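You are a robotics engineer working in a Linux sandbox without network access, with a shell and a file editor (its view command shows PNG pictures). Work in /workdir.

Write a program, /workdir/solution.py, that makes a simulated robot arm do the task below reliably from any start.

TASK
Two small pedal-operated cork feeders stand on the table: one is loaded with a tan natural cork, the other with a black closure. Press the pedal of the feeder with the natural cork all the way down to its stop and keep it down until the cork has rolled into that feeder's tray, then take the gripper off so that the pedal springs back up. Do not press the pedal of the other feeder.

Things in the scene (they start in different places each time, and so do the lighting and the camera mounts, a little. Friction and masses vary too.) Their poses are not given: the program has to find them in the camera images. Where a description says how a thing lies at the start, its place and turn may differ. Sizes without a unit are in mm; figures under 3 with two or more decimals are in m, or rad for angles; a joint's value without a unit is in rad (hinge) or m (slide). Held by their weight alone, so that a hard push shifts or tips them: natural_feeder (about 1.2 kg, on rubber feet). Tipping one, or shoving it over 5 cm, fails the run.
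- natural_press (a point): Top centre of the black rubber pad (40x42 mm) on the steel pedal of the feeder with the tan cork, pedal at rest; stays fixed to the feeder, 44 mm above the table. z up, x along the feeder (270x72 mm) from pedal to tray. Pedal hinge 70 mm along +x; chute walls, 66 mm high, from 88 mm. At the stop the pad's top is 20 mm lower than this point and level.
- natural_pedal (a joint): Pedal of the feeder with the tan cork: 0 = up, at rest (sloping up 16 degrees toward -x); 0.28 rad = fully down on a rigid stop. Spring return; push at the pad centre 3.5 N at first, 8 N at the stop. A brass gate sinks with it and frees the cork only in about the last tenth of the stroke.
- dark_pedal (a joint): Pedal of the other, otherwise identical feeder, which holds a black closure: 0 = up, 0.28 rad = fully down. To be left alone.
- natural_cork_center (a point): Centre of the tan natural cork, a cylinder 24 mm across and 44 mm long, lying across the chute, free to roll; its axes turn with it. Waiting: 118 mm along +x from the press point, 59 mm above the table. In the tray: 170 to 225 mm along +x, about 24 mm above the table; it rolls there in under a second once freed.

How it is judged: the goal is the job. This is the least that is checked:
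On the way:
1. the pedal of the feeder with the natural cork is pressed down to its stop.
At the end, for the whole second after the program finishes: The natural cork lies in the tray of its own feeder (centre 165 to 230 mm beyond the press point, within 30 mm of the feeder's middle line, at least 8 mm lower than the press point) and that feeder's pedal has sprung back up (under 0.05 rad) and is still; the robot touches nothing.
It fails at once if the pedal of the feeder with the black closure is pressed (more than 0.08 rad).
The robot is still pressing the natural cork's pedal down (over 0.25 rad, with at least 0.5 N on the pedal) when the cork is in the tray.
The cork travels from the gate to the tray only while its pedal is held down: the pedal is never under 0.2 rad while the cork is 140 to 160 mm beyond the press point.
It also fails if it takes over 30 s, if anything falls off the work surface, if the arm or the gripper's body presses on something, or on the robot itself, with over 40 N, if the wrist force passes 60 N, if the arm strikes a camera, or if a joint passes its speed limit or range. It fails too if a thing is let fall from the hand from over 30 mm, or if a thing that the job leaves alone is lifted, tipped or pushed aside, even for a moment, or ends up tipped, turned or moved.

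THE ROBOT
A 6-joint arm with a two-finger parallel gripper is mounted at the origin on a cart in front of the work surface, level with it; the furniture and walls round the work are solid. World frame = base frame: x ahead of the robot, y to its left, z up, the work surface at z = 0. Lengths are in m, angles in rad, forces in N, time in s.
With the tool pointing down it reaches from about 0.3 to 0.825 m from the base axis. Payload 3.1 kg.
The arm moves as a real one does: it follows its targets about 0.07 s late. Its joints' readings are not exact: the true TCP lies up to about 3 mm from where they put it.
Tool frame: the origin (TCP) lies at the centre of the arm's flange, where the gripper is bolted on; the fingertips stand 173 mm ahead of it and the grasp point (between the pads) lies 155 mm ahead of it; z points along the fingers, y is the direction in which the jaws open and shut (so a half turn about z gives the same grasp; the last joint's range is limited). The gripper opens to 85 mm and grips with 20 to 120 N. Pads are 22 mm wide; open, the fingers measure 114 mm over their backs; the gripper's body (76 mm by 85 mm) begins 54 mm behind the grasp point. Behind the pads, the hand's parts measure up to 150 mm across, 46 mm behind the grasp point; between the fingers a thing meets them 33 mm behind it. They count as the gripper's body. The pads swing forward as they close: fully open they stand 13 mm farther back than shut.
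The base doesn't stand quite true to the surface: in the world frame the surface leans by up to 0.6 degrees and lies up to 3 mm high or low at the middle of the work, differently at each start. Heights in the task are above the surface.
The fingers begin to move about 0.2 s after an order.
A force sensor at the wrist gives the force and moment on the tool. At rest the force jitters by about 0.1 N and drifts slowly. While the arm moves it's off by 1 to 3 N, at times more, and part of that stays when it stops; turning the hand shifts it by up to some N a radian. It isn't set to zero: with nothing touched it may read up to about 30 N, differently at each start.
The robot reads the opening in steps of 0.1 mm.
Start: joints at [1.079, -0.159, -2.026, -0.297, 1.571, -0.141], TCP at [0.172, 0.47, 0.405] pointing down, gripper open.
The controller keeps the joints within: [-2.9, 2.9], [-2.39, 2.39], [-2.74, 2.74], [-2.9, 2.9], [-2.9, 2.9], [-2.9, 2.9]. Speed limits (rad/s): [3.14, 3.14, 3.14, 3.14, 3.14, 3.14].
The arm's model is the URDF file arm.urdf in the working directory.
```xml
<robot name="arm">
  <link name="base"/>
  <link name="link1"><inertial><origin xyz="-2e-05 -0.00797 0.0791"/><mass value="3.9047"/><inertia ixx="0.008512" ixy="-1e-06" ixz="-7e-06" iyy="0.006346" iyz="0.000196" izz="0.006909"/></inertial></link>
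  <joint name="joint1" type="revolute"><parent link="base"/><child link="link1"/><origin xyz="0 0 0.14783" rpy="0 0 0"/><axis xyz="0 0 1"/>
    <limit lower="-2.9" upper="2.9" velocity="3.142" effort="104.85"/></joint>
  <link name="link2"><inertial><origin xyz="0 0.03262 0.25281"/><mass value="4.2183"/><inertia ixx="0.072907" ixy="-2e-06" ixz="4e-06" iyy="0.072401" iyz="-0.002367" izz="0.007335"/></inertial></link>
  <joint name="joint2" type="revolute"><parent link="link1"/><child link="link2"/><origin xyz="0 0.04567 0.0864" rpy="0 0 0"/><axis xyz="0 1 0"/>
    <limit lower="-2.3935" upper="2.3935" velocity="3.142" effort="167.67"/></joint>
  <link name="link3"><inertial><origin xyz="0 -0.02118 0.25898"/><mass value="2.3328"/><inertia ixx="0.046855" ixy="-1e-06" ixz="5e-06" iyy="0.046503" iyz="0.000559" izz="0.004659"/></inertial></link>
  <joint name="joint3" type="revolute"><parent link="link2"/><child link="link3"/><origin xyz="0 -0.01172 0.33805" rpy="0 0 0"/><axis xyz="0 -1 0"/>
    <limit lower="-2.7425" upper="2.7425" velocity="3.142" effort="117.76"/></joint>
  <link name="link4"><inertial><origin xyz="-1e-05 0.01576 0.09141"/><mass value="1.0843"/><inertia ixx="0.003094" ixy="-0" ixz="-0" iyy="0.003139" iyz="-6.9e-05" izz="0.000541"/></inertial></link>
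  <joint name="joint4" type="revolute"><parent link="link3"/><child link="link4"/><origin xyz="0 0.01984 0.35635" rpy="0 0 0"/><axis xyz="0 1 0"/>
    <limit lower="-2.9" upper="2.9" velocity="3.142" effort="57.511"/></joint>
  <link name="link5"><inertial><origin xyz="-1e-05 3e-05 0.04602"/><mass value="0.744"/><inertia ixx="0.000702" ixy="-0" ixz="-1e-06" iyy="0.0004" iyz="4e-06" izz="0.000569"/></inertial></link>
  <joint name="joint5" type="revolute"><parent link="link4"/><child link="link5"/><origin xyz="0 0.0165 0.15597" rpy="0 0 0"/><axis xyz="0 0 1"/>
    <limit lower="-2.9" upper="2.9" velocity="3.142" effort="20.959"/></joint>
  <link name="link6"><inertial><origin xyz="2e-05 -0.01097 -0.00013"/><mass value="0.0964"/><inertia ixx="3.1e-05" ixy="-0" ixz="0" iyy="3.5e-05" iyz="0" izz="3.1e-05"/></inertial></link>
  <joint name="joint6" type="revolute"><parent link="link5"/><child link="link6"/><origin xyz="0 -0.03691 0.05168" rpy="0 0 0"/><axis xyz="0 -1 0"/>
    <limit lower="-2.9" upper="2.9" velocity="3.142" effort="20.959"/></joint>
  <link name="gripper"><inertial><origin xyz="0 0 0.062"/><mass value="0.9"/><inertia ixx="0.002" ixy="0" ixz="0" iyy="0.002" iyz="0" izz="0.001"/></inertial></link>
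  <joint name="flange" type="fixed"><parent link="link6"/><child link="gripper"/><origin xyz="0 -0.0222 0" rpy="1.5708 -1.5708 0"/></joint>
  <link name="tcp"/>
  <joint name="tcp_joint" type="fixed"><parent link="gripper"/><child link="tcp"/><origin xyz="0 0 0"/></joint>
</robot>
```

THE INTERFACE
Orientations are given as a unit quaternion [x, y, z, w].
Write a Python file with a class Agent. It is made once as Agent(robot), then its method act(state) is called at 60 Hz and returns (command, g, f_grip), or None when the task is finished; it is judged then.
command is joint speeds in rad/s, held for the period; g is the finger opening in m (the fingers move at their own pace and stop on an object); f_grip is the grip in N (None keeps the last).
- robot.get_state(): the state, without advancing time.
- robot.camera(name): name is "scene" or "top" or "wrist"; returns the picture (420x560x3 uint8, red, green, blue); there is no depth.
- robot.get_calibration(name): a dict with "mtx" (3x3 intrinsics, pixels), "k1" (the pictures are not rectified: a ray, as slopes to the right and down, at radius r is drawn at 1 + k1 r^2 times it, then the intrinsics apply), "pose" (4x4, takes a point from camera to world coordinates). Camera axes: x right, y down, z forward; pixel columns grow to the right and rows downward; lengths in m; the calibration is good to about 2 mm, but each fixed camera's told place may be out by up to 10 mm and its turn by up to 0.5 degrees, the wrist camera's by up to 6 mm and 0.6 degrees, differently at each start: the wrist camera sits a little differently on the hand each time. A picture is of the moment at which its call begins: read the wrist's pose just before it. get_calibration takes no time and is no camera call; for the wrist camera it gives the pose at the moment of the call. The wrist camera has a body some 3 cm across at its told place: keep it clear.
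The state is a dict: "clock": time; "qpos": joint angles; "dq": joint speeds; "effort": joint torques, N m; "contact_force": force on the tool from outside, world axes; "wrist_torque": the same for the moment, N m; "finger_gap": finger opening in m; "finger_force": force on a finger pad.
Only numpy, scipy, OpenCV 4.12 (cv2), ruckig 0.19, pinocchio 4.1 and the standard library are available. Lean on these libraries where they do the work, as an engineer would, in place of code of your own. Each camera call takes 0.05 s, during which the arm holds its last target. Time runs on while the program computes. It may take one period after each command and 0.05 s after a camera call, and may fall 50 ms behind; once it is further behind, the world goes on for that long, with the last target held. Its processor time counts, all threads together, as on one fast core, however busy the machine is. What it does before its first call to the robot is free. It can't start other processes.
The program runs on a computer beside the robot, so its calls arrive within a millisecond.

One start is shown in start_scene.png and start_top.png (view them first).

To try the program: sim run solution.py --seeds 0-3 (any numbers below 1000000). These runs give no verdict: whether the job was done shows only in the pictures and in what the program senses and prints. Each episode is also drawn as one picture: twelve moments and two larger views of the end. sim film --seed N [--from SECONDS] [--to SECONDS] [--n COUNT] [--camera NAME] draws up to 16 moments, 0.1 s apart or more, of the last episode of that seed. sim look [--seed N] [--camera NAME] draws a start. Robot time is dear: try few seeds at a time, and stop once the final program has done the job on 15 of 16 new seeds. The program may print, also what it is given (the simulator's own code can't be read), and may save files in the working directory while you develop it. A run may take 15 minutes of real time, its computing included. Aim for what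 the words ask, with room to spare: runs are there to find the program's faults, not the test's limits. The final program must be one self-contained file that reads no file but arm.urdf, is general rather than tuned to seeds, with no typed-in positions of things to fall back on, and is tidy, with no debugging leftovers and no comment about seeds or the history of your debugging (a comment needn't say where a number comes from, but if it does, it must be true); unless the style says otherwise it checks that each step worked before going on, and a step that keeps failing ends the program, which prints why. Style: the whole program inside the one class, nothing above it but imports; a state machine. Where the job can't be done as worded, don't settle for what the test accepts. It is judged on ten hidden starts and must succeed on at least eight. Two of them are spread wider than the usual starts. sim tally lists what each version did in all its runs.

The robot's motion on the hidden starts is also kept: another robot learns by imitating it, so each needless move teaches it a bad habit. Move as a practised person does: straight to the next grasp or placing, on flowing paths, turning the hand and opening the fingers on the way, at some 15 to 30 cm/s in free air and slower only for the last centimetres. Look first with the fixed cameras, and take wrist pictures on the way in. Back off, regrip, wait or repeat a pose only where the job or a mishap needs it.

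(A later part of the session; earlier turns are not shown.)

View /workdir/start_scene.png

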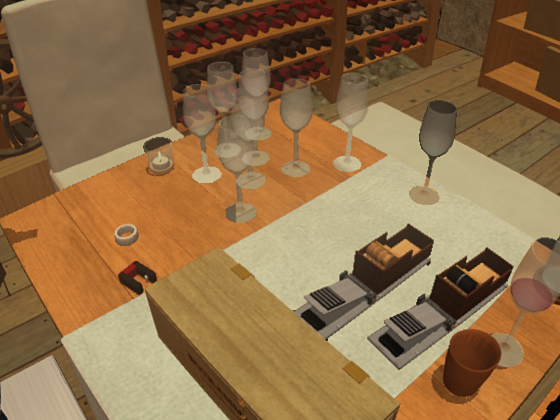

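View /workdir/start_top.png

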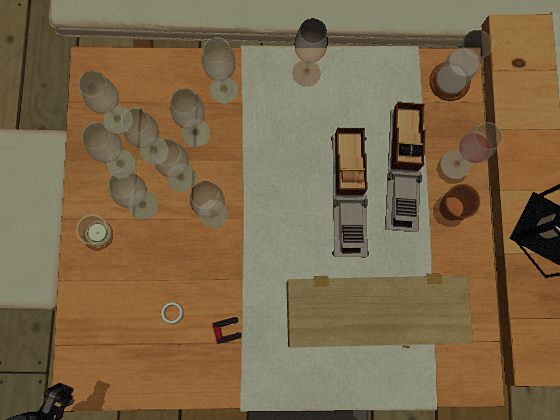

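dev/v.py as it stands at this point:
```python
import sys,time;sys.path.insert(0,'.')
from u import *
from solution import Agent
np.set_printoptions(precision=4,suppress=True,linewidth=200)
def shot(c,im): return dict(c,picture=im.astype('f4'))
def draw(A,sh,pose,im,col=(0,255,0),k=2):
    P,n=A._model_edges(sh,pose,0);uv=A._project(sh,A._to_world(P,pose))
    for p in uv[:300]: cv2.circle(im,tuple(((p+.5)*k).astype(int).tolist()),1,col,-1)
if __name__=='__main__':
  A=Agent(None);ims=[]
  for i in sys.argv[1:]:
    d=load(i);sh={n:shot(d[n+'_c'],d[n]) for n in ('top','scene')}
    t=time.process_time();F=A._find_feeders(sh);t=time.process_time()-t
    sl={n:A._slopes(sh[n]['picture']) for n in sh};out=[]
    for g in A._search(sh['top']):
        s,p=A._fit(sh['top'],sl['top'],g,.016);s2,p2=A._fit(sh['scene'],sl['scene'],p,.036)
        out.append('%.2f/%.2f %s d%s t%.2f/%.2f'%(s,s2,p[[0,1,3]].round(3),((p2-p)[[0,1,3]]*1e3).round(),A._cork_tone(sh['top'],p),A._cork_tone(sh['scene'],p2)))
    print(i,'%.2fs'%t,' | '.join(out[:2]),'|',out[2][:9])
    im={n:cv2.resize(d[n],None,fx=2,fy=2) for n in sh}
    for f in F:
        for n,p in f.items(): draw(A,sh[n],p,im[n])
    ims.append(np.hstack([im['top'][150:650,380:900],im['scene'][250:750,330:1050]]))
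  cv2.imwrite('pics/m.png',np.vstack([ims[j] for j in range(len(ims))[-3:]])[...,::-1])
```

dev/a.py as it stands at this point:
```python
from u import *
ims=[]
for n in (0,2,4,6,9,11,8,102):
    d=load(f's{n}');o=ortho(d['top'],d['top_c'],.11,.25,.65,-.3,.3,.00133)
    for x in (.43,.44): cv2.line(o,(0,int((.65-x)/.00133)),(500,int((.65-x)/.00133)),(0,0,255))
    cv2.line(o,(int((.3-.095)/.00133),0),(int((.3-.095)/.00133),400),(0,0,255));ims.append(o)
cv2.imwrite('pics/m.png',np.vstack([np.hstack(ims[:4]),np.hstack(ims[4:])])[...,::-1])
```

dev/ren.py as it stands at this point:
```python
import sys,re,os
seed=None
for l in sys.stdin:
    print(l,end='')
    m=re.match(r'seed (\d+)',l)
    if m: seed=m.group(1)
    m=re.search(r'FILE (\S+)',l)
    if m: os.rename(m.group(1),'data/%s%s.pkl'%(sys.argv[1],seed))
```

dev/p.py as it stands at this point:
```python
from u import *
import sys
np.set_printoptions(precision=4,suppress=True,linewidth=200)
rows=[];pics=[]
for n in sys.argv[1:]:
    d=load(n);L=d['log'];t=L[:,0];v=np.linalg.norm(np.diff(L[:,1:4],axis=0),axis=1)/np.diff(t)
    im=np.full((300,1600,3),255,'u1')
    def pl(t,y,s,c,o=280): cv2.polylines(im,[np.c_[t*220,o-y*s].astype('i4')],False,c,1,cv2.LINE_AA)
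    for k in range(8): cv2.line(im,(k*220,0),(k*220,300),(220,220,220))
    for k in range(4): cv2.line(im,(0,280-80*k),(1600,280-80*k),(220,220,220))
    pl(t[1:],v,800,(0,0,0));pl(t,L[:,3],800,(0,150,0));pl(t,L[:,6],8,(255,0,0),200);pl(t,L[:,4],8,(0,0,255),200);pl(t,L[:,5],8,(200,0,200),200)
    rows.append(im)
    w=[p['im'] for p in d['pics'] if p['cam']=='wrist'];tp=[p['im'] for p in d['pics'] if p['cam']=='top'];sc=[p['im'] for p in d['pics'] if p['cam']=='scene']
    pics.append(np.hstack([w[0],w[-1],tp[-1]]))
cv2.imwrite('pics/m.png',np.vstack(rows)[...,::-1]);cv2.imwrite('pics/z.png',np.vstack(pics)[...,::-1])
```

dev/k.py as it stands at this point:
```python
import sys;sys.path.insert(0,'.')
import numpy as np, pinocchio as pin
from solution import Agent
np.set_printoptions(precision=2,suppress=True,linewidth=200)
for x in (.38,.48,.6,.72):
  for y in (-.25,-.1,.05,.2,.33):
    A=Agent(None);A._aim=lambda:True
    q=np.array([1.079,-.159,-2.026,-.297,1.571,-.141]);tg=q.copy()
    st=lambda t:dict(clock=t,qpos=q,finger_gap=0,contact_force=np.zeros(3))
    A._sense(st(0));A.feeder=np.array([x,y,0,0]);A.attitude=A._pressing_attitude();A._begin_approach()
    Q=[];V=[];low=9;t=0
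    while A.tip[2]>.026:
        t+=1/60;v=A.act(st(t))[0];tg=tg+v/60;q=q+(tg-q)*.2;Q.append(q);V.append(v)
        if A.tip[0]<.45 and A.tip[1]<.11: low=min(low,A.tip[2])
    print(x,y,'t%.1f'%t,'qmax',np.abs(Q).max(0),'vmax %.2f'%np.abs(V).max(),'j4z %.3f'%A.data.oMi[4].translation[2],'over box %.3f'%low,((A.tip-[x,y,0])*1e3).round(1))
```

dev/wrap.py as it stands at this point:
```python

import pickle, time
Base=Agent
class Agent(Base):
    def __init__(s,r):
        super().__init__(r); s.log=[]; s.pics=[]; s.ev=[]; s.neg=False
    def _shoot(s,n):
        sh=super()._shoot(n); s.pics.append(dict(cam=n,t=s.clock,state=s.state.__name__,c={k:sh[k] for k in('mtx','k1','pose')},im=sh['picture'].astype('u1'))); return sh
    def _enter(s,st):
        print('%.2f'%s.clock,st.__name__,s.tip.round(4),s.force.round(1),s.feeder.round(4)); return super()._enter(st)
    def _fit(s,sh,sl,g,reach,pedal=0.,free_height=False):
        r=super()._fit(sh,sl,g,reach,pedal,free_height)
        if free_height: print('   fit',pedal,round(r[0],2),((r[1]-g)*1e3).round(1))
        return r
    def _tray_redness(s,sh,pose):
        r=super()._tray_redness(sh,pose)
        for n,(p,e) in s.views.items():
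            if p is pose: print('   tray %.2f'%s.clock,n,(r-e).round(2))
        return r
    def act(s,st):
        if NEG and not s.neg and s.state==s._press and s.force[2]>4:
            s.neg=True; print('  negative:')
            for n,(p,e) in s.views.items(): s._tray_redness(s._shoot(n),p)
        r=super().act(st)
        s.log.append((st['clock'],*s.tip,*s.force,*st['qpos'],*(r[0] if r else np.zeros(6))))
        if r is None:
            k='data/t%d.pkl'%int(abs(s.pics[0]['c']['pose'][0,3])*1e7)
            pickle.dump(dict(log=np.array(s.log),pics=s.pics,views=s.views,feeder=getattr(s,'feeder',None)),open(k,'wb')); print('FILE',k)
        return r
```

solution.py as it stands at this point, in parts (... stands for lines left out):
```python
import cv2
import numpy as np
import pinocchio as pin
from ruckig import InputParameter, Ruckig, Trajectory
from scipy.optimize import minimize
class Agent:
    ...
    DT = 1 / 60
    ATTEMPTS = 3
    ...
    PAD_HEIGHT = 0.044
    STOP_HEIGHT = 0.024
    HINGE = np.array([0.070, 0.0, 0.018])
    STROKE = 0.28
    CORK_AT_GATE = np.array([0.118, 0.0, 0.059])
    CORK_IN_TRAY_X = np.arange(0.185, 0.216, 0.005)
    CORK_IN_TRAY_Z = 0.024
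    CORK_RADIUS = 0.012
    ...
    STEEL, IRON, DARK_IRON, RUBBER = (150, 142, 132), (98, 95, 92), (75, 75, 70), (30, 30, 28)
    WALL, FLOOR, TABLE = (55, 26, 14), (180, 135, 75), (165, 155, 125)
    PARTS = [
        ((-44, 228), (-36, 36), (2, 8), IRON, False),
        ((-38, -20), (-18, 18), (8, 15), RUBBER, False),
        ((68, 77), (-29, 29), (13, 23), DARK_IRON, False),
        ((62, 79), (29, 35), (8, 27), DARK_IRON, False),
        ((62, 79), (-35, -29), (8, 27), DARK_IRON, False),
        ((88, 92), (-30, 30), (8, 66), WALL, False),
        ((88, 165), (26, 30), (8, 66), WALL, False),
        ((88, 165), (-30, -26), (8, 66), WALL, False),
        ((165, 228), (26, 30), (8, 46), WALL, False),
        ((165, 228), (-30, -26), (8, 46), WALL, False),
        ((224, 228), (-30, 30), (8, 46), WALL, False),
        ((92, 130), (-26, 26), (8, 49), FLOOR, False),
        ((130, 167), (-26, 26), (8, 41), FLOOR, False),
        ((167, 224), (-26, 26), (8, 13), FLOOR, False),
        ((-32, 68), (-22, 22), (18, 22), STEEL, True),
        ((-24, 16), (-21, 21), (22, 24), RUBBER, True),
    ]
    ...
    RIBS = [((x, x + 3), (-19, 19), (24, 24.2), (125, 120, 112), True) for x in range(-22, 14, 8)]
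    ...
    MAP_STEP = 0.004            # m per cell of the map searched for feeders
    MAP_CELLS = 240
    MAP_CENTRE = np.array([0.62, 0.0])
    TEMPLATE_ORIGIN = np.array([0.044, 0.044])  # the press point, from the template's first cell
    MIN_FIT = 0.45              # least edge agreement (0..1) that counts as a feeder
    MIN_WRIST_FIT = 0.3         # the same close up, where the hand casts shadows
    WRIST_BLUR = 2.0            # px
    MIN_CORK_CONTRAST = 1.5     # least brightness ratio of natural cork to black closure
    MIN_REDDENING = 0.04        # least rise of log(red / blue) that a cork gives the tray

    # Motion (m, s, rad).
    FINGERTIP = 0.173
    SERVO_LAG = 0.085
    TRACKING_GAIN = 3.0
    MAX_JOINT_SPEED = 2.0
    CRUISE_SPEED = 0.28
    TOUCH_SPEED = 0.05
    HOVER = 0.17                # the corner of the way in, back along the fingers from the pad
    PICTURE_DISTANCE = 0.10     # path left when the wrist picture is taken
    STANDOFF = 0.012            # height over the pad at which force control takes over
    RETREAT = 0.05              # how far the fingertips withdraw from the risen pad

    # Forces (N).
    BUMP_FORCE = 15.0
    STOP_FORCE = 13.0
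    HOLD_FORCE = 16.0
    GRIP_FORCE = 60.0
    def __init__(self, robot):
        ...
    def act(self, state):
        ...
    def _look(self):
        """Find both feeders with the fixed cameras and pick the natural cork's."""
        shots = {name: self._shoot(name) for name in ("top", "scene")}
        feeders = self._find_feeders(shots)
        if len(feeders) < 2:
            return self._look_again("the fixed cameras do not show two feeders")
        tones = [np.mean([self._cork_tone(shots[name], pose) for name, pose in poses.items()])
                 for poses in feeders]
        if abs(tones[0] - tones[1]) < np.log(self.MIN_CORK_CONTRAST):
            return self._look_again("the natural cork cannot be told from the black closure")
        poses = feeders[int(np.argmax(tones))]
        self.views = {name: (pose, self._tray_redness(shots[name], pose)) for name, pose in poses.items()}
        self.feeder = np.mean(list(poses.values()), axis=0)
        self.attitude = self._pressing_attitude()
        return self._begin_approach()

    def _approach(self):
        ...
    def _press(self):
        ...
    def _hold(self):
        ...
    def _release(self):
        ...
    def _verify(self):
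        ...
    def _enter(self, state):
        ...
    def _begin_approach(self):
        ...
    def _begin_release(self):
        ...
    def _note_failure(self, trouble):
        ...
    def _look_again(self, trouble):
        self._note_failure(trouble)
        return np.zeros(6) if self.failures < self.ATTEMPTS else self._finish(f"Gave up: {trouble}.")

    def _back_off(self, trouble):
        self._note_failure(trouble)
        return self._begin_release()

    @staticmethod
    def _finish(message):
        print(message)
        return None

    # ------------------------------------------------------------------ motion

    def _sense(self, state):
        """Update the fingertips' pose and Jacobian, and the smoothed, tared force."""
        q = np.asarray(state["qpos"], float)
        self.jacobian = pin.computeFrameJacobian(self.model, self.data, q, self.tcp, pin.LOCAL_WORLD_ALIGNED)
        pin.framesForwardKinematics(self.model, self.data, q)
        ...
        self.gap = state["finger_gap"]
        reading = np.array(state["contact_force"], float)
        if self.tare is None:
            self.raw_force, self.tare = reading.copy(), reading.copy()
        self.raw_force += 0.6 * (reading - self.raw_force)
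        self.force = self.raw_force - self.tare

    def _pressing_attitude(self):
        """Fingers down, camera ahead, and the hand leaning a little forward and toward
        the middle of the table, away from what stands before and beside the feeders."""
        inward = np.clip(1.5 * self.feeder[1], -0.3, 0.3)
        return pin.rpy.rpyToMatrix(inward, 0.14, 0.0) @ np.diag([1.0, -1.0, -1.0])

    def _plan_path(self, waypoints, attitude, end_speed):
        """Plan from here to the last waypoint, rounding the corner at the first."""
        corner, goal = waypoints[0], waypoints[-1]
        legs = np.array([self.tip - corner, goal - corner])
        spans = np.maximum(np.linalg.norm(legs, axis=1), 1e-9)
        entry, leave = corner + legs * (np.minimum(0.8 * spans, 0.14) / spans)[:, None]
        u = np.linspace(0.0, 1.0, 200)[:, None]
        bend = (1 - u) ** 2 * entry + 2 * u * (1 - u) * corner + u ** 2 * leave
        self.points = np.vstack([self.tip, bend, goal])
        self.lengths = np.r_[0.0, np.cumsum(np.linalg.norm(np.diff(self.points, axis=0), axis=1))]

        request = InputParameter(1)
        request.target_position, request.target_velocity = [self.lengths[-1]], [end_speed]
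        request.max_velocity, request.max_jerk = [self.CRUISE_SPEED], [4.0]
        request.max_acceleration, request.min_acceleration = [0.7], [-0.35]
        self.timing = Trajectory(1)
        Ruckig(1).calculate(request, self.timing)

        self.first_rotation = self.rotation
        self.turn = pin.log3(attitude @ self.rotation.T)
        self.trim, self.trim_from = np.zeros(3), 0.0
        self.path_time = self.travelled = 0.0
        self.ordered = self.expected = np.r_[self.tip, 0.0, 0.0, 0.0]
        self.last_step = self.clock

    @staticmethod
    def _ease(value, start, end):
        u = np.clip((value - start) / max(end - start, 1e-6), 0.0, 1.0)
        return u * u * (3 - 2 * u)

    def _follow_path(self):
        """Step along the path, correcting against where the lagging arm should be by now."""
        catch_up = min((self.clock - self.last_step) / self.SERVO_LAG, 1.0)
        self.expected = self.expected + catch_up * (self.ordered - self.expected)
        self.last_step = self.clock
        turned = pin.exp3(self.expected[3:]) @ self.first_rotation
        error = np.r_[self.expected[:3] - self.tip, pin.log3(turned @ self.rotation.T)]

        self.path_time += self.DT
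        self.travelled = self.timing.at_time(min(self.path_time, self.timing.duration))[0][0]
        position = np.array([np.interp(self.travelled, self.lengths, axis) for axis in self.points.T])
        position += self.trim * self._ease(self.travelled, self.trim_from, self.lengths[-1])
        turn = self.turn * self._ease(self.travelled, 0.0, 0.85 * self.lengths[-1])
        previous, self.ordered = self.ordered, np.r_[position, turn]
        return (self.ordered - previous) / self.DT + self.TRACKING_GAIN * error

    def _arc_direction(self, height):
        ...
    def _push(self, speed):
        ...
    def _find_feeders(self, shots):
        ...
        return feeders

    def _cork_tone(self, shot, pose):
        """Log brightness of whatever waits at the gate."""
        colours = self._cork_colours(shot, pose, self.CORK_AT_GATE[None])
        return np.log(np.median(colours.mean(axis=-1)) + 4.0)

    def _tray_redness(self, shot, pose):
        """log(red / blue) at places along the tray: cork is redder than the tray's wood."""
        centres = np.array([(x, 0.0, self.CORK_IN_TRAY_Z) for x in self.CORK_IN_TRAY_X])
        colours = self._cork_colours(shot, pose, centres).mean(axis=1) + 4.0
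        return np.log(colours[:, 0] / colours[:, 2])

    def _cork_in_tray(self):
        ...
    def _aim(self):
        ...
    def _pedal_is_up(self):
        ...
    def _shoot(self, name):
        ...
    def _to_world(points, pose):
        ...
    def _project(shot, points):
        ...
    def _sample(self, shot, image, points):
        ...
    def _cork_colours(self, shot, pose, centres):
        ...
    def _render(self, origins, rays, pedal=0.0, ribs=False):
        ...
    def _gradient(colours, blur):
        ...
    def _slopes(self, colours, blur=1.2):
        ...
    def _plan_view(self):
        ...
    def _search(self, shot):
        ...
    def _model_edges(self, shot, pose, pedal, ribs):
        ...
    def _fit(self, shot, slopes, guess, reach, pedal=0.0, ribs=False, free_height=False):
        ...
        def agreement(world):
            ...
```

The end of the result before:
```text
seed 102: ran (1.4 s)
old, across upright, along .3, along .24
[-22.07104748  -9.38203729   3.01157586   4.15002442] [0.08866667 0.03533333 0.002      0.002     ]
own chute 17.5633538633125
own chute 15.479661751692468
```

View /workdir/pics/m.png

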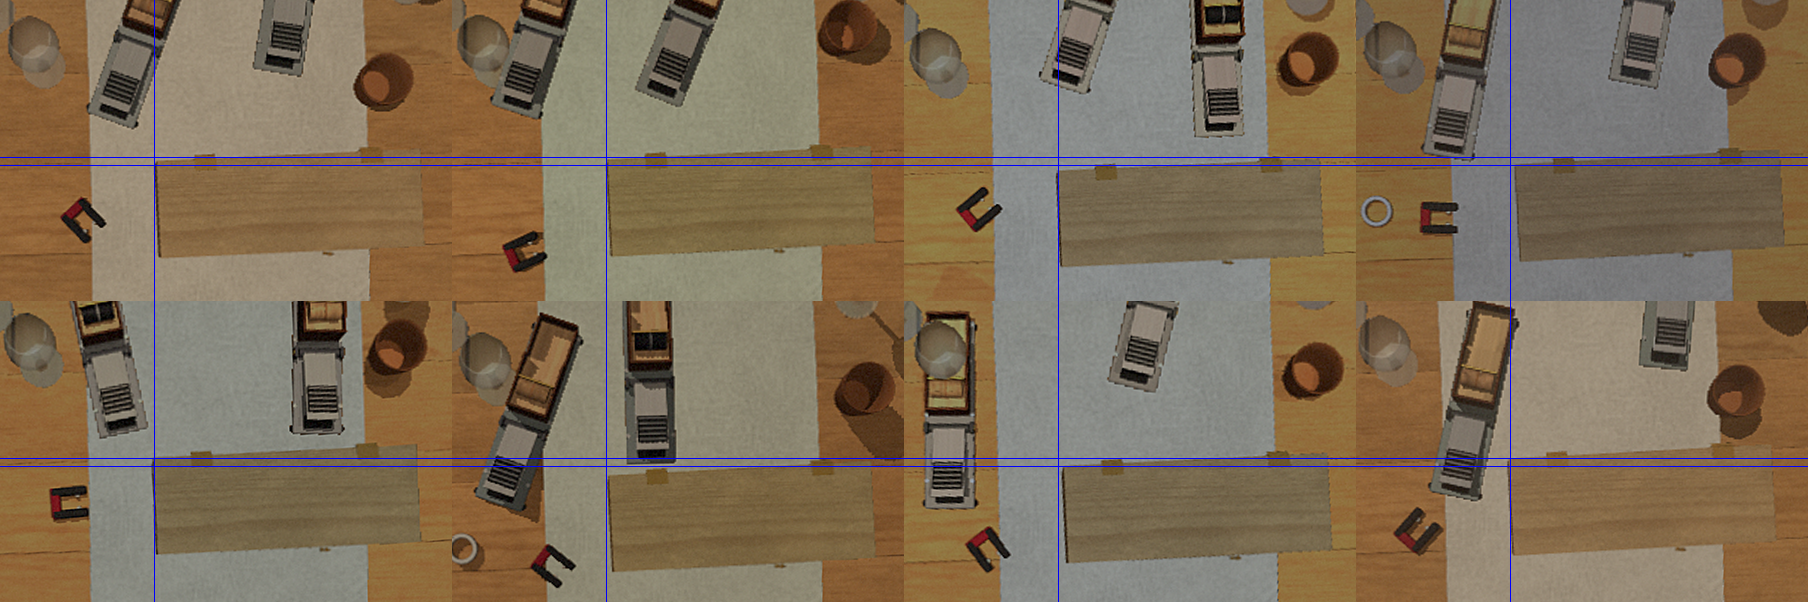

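```bash
cd /workdir; python - <<'E'
s=open('solution.py').read()
def rep(a,b,n=1):
    global s
    assert s.count(a)==n,a
    s=s.replace(a,b)
a=s.index('    def _pressing_attitude');b=s.index('    def _plan_path')
s=s[:a]+'''    def _pressing_attitude(self, shot, pose):
        """Keep the hand over the feeder's own footprint: jaws along the feeder, leaning
        toward its tray, camera toward the middle of the table. Where that side is bare,
        lean over it too, away from the things that stand along the table's edges."""
        inward = -1.0 if self.feeder[1] > 0 else 1.0
        lean = min(1.5 * abs(self.feeder[1]), self.MAX_SIDE_LEAN) if self._is_bare(shot, pose, inward) else 0.0
        return (pin.rpy.rpyToMatrix(-inward * lean, self.FORWARD_LEAN, self.feeder[3])
                @ pin.rpy.rpyToMatrix(np.pi, 0.0, inward * np.pi / 2))

'''+s[b:]
rep('self._pressing_attitude()','self._pressing_attitude(shots["top"], poses["top"])')
rep('''    def _tray_redness(self''','''    def _is_bare(self, shot, pose, side):
        """Whether only cloth shows on one side of the pedal, along the lines of sight through
        the space a leaning hand takes: wood and clay are far redder than cloth and steel."""
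        def redness(xs, ys, z):
            points = np.array([[(x, y, z) for x in xs] for y in ys])
            colours = self._sample(shot, shot["picture"], self._to_world(points, pose)) + 4.0
            return np.log(colours[..., 0] / colours[..., 2])

        steel = np.median(redness(np.linspace(0.03, 0.06, 7), np.linspace(-0.015, 0.015, 7), 0.03))
        beside = redness(np.linspace(-0.05, 0.08, 27), side * np.linspace(0.055, 0.135, 17), 0.11)
        return np.percentile(beside, 98) - steel < self.MAX_CLOTH_REDNESS

    def _tray_redness(self''')
rep('''
    # Motion (m, s, rad).
''','''    MAX_CLOTH_REDNESS = 0.3     # most by which the cloth's log(red / blue) passes the pedal's

    # Motion (m, s, rad).
''')
rep('''    HOVER = 0.17 ''','''    FORWARD_LEAN = 0.22
    MAX_SIDE_LEAN = 0.3
    HOVER = 0.17 ''')
open('solution.py','w').write(s)
E
cat > dev/a.py <<'E'
from v import *
A=Agent(None)
for n in list(range(12))+[102]:
    d=load(f's{n}');sh={k:shot(d[k+'_c'],d[k]) for k in ('top','scene')}
    for f in A._find_feeders(sh):
        p=f['top'];side=-1 if p[1]>0 else 1
        for th in np.arange(0,1.5,.02):
            A.MAX_CLOTH_REDNESS=th
            if A._is_bare(sh['top'],p,side):break
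        print(n,p.round(3),round(th,2),end=' | ')
    print()
E
OMP_NUM_THREADS=1 python dev/a.py
sed -i 's/A.feeder=np.array(\[x,y,0,0\]);A.attitude=A._pressing_attitude()/A.feeder=np.array([x,y,0,h]);A._is_bare=lambda *a:True;A.attitude=A._pressing_attitude(0,0)/; s/for x in (.38,.48,.6,.72):/for x,h in ((.4,-.5),(.5,.5),(.5,-.6),(.7,.5),(.7,-.6)):/; s/(-.25,-.1,.05,.2,.33)/(-.22,-.01,.01,.3)/' dev/k.py; python dev/k.py
```

```text
0 [ 0.616 -0.091  0.    -0.166] 0.1 | 0 [ 0.544  0.141  0.    -0.36 ] 0.1 | 
1 [ 0.566 -0.022  0.     0.087] 0.04 | 1 [0.581 0.192 0.    0.173] 0.06 | 
2 [ 0.559  0.212  0.    -0.314] 0.0 | 2 [ 0.577  0.004  0.    -0.39 ] 0.0 | 
3 [ 0.557 -0.165  0.    -0.087] 0.08 | 3 [0.54  0.124 0.    0.037] 0.06 | 
4 [ 0.523 -0.136  0.     0.042] 0.0 | 4 [ 0.592  0.073  0.    -0.326] 0.0 | 
5 [ 0.556 -0.038  0.    -0.216] 0.7 | 5 [ 0.58   0.092  0.    -0.318] 0.16 | 
6 [ 0.6   -0.089  0.    -0.187] 0.0 | 6 [ 0.495  0.177  0.    -0.175] 0.22 | 
7 [ 0.536  0.037  0.    -0.239] 0.0 | 7 [0.57  0.223 0.    0.042] 0.0 | 
8 [ 0.598 -0.023  0.    -0.251] 0.0 | 8 [0.423 0.248 0.    0.   ] 0.76 | 
9 [ 0.53  -0.14   0.     0.001] 0.0 | 9 [0.53  0.147 0.    0.217] 0.0 | 
10 [ 0.63  -0.15   0.     0.021] 0.72 | 10 [ 0.568  0.033  0.    -0.265] 0.06 | 
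11 [0.489 0.03  0.    0.035] 0.04 | 11 [ 0.428  0.235  0.    -0.342] 0.86 | 
102 [ 0.622 -0.13   0.    -0.111] 0.1 | 102 [ 0.437  0.167  0.    -0.226] 0.74 | 
0.4 -0.22 t4.3 qmax [1.08 0.6  2.27 0.68 1.59 1.58] vmax 0.81 j4z 0.287 over box 0.025 [-6.7  3.6 25.4]
0.4 -0.01 t3.7 qmax [1.08 0.57 2.44 0.67 1.66 1.31] vmax 0.83 j4z 0.296 over box 0.025 [-7.2  3.  25.4]
0.4 0.01 t3.6 qmax [1.08 0.66 2.47 0.69 1.77 4.38] vmax 2.00 j4z 0.295 over box 0.026 [-12.   8.  26.]
0.4 0.3 t3.1 qmax [1.08 0.39 2.54 1.44 1.93 3.6 ] vmax 2.00 j4z 0.208 over box 9.000 [-26.4   9.   25.3]
0.5 -0.22 t4.3 qmax [1.08 0.51 2.24 1.22 1.57 2.53] vmax 1.10 j4z 0.219 over box 0.205 [-6.8 -1.9 25.2]
0.5 -0.01 t3.8 qmax [1.08 0.37 2.17 0.69 1.6  2.16] vmax 1.25 j4z 0.288 over box 0.213 [-6.9 -2.5 25.2]
0.5 0.01 t3.7 qmax [1.08 0.34 2.15 0.66 1.57 1.05] vmax 1.05 j4z 0.292 over box 9.000 [-6.7 -2.6 25.2]
0.5 0.3 t3.1 qmax [1.08 0.48 2.03 0.46 1.83 1.39] vmax 1.55 j4z 0.298 over box 9.000 [-6.1 -3.2 25.9]
0.5 -0.22 t4.4 qmax [1.08 0.48 2.23 0.49 1.59 1.4 ] vmax 0.72 j4z 0.297 over box 0.209 [-5.9  3.7 25.9]
0.5 -0.01 t3.8 qmax [1.08 0.44 2.23 0.63 1.67 1.18] vmax 0.75 j4z 0.295 over box 0.213 [-6.3  3.2 25.9]
0.5 0.01 t3.8 qmax [1.08 0.5  2.33 0.66 1.77 4.28] vmax 2.00 j4z 0.292 over box 0.198 [-7.8  4.6 25.6]
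0.5 0.3 t3.1 qmax [1.08 0.49 2.38 1.23 1.93 3.71] vmax 2.00 j4z 0.215 over box 9.000 [-14.2   4.6  25.2]
0.7 -0.22 t4.7 qmax [1.08 0.81 2.15 0.81 1.57 2.41] vmax 0.96 j4z 0.227 over box 9.000 [-5.9 -2.3 25.2]
0.7 -0.01 t4.2 qmax [1.08 0.75 2.1  0.4  1.59 2.14] vmax 1.03 j4z 0.289 over box 9.000 [-6.  -2.5 25.6]
0.7 0.01 t4.2 qmax [1.08 0.75 2.08 0.36 1.57 1.07] vmax 0.93 j4z 0.292 over box 9.000 [-6.  -2.5 25.6]
0.7 0.3 t3.8 qmax [1.08 0.96 2.03 0.3  1.81 1.31] vmax 1.17 j4z 0.301 over box 9.000 [-6.2 -3.1 25.5]
0.7 -0.22 t4.8 qmax [1.08 0.91 2.15 0.3  1.58 1.3 ] vmax 1.07 j4z 0.302 over box 9.000 [-5.9  3.5 25.6]
0.7 -0.01 t4.3 qmax [1.08 0.75 2.13 0.35 1.67 1.13] vmax 0.82 j4z 0.294 over box 9.000 [-5.7  3.  25.5]
0.7 0.01 t4.3 qmax [1.08 0.74 2.19 0.4  1.76 4.25] vmax 2.00 j4z 0.291 over box 9.000 [-5.7  3.  25.5]
0.7 0.3 t3.7 qmax [1.08 0.84 2.15 0.83 1.95 3.86] vmax 2.00 j4z 0.226 over box 9.000 [-6.2  2.6 25.3]
```

```bash
cd /workdir; python - <<'E'
s=open('solution.py').read()
def rep(a,b,n=1):
    global s
    assert s.count(a)==n,a
    s=s.replace(a,b)
rep('''        return (pin.rpy.rpyToMatrix(-inward * lean, self.FORWARD_LEAN, self.feeder[3])
''','''        bearing = np.arctan2(self.feeder[1], self.feeder[0])
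        heading = np.clip(self.feeder[3], bearing - 1.0, bearing + 1.0)  # within the last joint's range
        return (pin.rpy.rpyToMatrix(-inward * lean, self.FORWARD_LEAN, heading)
''')
rep('''
        request = InputParameter(1)
''','''
        # The hand's angles are blended as they stand, so that its turn never goes round the back.
        self.first_angles = pin.rpy.matrixToRpy(self.rotation @ self.FINGERS_DOWN)
        self.turn = pin.rpy.matrixToRpy(attitude @ self.FINGERS_DOWN) - self.first_angles
        self.turn_length = 0.85 * self.lengths[-1]
        peak_turn_per_metre = max(1.5 * abs(self.turn[2]) / self.turn_length, 1e-6)

        request = InputParameter(1)
''')
rep('''        request.max_velocity, request.max_jerk = [self.CRUISE_SPEED], [4.0]
        request.max_acceleration, request.min_acceleration = [0.7], [-0.35]
''','''        request.max_velocity = [max(min(self.CRUISE_SPEED, self.TURN_SPEED / peak_turn_per_metre), end_speed)]
        request.max_acceleration, request.min_acceleration, request.max_jerk = [0.7], [-0.35], [4.0]
''')
rep('''        self.first_rotation = self.rotation
        self.turn = pin.log3(attitude @ self.rotation.T)
''','')
rep('np.r_[self.tip, 0.0, 0.0, 0.0]','np.r_[self.tip, self.first_angles]')
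rep('''        turned = pin.exp3(self.expected[3:]) @ self.first_rotation
        error = np.r_[self.expected[:3] - self.tip, pin.log3(turned @ self.rotation.T)]
''','''        error = self._displacement(np.r_[self.tip, pin.rpy.matrixToRpy(self.rotation @ self.FINGERS_DOWN)],
                                   self.expected)
''')
rep('''        turn = self.turn * self._ease(self.travelled, 0.0, 0.85 * self.lengths[-1])
        previous, self.ordered = self.ordered, np.r_[position, turn]
        return (self.ordered - previous) / self.DT + self.TRACKING_GAIN * error
''','''        angles = self.first_angles + self.turn * self._ease(self.travelled, 0.0, self.turn_length)
        previous, self.ordered = self.ordered, np.r_[position, angles]
        return self._displacement(previous, self.ordered) / self.DT + self.TRACKING_GAIN * error
''')
rep('''    def _follow_path(self):''','''    @staticmethod
    def _displacement(start, end):
        """Shift and rotation vector between two hand poses (position, roll, pitch, yaw)."""
        return np.r_[end[:3] - start[:3], pin.log3(pin.rpy.rpyToMatrix(end[3:]) @ pin.rpy.rpyToMatrix(start[3:]).T)]

    def _follow_path(self):''')
rep('''    MAX_JOINT_SPEED = 2.0
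''','''    MAX_JOINT_SPEED = 2.4
    TURN_SPEED = 2.3
''')
rep('''    FINGERTIP = 0.173
''','''    FINGERTIP = 0.173
    FINGERS_DOWN = np.diag([1.0, -1.0, -1.0])
''')
rep('''                @ pin.rpy.rpyToMatrix(np.pi, 0.0, inward * np.pi / 2))''','''                @ pin.rpy.rpyToMatrix(0.0, 0.0, inward * np.pi / 2) @ self.FINGERS_DOWN)''')
open('solution.py','w').write(s)
E
python dev/k.py
sed -i 's/def _fit(s,sh,sl,g,reach,pedal=0.,free_height=False)/def _fit(s,sh,sl,g,reach,pedal=0.,ribs=False,free_height=False)/; s/pedal,free_height)$/pedal,ribs,free_height)/' dev/wrap.py
(cat solution.py; echo NEG=False; cat dev/wrap.py) > dev/run.py; for s in 102 2 9; do sim run dev/run.py --seeds $s | python dev/ren.py r; done; python dev/p.py r102 r2 r9
```

View /workdir/pics/z.png

View /workdir/pics/m.png

```text
0.4 -0.22 t4.3 qmax [1.08 0.6  2.27 0.68 1.58 1.58] vmax 0.81 j4z 0.287 over box 0.025 [-6.7  3.6 25.4]
0.4 -0.01 t3.7 qmax [1.08 0.57 2.44 0.67 1.66 1.31] vmax 0.83 j4z 0.296 over box 0.025 [-7.2  3.  25.4]
0.4 0.01 t3.8 qmax [1.08 0.51 2.46 0.69 1.65 1.87] vmax 1.61 j4z 0.294 over box 0.026 [-7.3  3.  25.5]
0.4 0.3 t3.5 qmax [1.08 0.31 2.39 1.16 1.95 2.3 ] vmax 1.69 j4z 0.236 over box 9.000 [-7.1  1.7 25.8]
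0.5 -0.22 t4.3 qmax [1.08 0.5  2.23 1.22 1.58 2.53] vmax 1.13 j4z 0.219 over box 0.205 [-6.8 -1.9 25.2]
0.5 -0.01 t3.8 qmax [1.08 0.38 2.19 0.69 1.62 2.16] vmax 1.27 j4z 0.288 over box 0.213 [-6.9 -2.5 25.2]
0.5 0.01 t3.7 qmax [1.08 0.38 2.2  0.66 1.57 1.05] vmax 1.07 j4z 0.292 over box 9.000 [-6.7 -2.6 25.2]
0.5 0.3 t3.1 qmax [1.08 0.48 2.03 0.46 1.83 1.39] vmax 1.59 j4z 0.298 over box 9.000 [-6.1 -3.3 26. ]
0.5 -0.22 t4.4 qmax [1.08 0.48 2.23 0.49 1.58 1.4 ] vmax 0.71 j4z 0.297 over box 0.209 [-5.9  3.6 25.9]
0.5 -0.01 t3.8 qmax [1.08 0.43 2.22 0.63 1.66 1.18] vmax 0.75 j4z 0.295 over box 0.213 [-6.3  3.2 25.9]
0.5 0.01 t3.9 qmax [1.08 0.4  2.21 0.66 1.68 2.  ] vmax 1.63 j4z 0.293 over box 0.214 [-6.3  3.2 26. ]
0.5 0.3 t3.7 qmax [1.08 0.47 2.12 1.07 1.95 2.35] vmax 1.68 j4z 0.232 over box 9.000 [-6.3  2.4 25.5]
0.7 -0.22 t4.7 qmax [1.08 0.81 2.15 0.81 1.58 2.41] vmax 0.99 j4z 0.227 over box 9.000 [-5.9 -2.3 25.2]
0.7 -0.01 t4.2 qmax [1.08 0.75 2.1  0.4  1.61 2.14] vmax 1.05 j4z 0.289 over box 9.000 [-6.  -2.5 25.6]
0.7 0.01 t4.2 qmax [1.08 0.75 2.11 0.36 1.57 1.07] vmax 0.94 j4z 0.292 over box 9.000 [-6.  -2.5 25.6]
0.7 0.3 t3.8 qmax [1.08 0.96 2.03 0.31 1.81 1.31] vmax 1.17 j4z 0.301 over box 9.000 [-6.2 -3.1 25.5]
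0.7 -0.22 t4.8 qmax [1.08 0.91 2.15 0.3  1.58 1.3 ] vmax 1.07 j4z 0.302 over box 9.000 [-5.9  3.5 25.6]
0.7 -0.01 t4.3 qmax [1.08 0.75 2.12 0.35 1.67 1.13] vmax 0.82 j4z 0.294 over box 9.000 [-5.7  3.  25.5]
0.7 0.01 t4.3 qmax [1.08 0.74 2.12 0.39 1.68 2.04] vmax 1.48 j4z 0.291 over box 9.000 [-5.7  3.  25.6]
0.7 0.3 t3.9 qmax [1.08 0.84 2.03 0.79 1.95 2.42] vmax 1.70 j4z 0.227 over box 9.000 [-5.5  2.5 25.9]
seed 102: ran (7.17 s, 0.28 s of it while the program computed)
  peaks (forces smoothed over 0.04 s; joint_speed as a share of its limit): {'wrist_N': 25.0, 'joint_speed': 0.54}
  printed:
    0.00 _approach [0.1694 0.4663 0.2265] [0. 0. 0.] [ 0.4303  0.1653  0.     -0.2407]
       fit 0.0 0.6 [-6.1 -9.9 -8.2 29. ]
    3.25 _press [0.4275 0.1551 0.0605] [-0.2  0.3 -0.2] [ 0.4242  0.1554 -0.0082 -0.2117]
    4.12 _hold [0.4185 0.1569 0.0223] [-4.7 -2.4 15.2] [ 0.4242  0.1554 -0.0082 -0.2117]
       tray 4.47 top [-0.01 -0.01 -0.01  0.    0.05  0.07  0.08]
       tray 4.72 top [-0.01 -0.01 -0.01  0.01  0.04  0.07  0.09]
    4.72 _release [0.4188 0.1571 0.0221] [-1.4 -1.2 18.6] [ 0.4242  0.1554 -0.0082 -0.2117]
    5.82 _verify [0.4362 0.1528 0.0999] [ 0.   0.3 -0.1] [ 0.4242  0.1554 -0.0082 -0.2117]
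       fit 0.0 0.64 [ 0.8  1.7 -2.7 -7.7]
       fit 0.28 0.4 [ 2.5  1.7 -8.   7.1]
    Done: the natural cork is in its tray and the pedal is back up.
    FILE data/t3433409.pkl
seed 102 drawn, picture: /workdir/pics/film_25_102.png
1 run
seed 2: ran (7.17 s, 0.17 s of it while the program computed)
  peaks (forces smoothed over 0.04 s; joint_speed as a share of its limit): {'wrist_N': 17.92, 'joint_speed': 0.49}
  printed:
    0.00 _approach [0.1696 0.4662 0.2265] [0. 0. 0.] [ 0.5519  0.2135  0.     -0.3164]
       fit 0.0 0.54 [-1.8  0.7 -7.1  7.2]
    3.29 _press [0.5516 0.2151 0.0595] [ 0.2 -0.1 -0.2] [ 0.5501  0.2142 -0.0071 -0.3092]
    4.14 _hold [0.5428 0.2223 0.0248] [-4.  -3.2 14.4] [ 0.5501  0.2142 -0.0071 -0.3092]
       tray 4.49 top [-0.02 -0.02  0.    0.09  0.17  0.15  0.15]
       tray 4.74 top [-0.02 -0.02  0.    0.1   0.19  0.16  0.15]
    4.74 _release [0.5432 0.2223 0.0247] [-1.8 -1.2 16.4] [ 0.5501  0.2142 -0.0071 -0.3092]
    5.83 _verify [0.5557 0.2011 0.0976] [0.  0.1 0.3] [ 0.5501  0.2142 -0.0071 -0.3092]
       fit 0.0 0.63 [ -0.9   0.5   3.3 -12.8]
       fit 0.28 0.41 [ 2.1  2.1 -2.5 -2.3]
    Done: the natural cork is in its tray and the pedal is back up.
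    FILE data/t3212437.pkl
seed 2 drawn, picture: /workdir/pics/film_26_2.png
1 run
seed 9: ran (7.74 s, 0.19 s of it while the program computed)
  peaks (forces smoothed over 0.04 s; joint_speed as a share of its limit): {'wrist_N': 17.22, 'joint_speed': 0.27}
  printed:
    0.00 _approach [0.1686 0.4666 0.2265] [0. 0. 0.] [ 0.5241 -0.1396  0.     -0.003 ]
       fit 0.0 0.56 [-0.4 -7.4 -6.7 10.3]
    3.83 _press [ 0.5272 -0.1467  0.0596] [ 0.  -0.2 -0.3] [ 0.5237 -0.1471 -0.0067  0.0074]
    4.71 _hold [ 0.519  -0.1461  0.0254] [-3.8  2.9 13.5] [ 0.5237 -0.1471 -0.0067  0.0074]
       tray 5.06 top [-0.01  0.06  0.16  0.26  0.26  0.14  0.  ]
       tray 5.31 top [-0.01  0.05  0.16  0.26  0.25  0.14 -0.  ]
    5.31 _release [ 0.5194 -0.146   0.0253] [-2.   1.3 16.5] [ 0.5237 -0.1471 -0.0067  0.0074]
    6.39 _verify [ 0.5369 -0.1344  0.0989] [-0.   0.2  0. ] [ 0.5237 -0.1471 -0.0067  0.0074]
       fit 0.0 0.57 [-0.8  0.9  3.   8.7]
       fit 0.28 0.37 [-0.2  0.2 -0.3 -2.1]
    Done: the natural cork is in its tray and the pedal is back up.
    FILE data/t3220261.pkl
seed 9 drawn, picture: /workdir/pics/film_27_9.png
1 run
```

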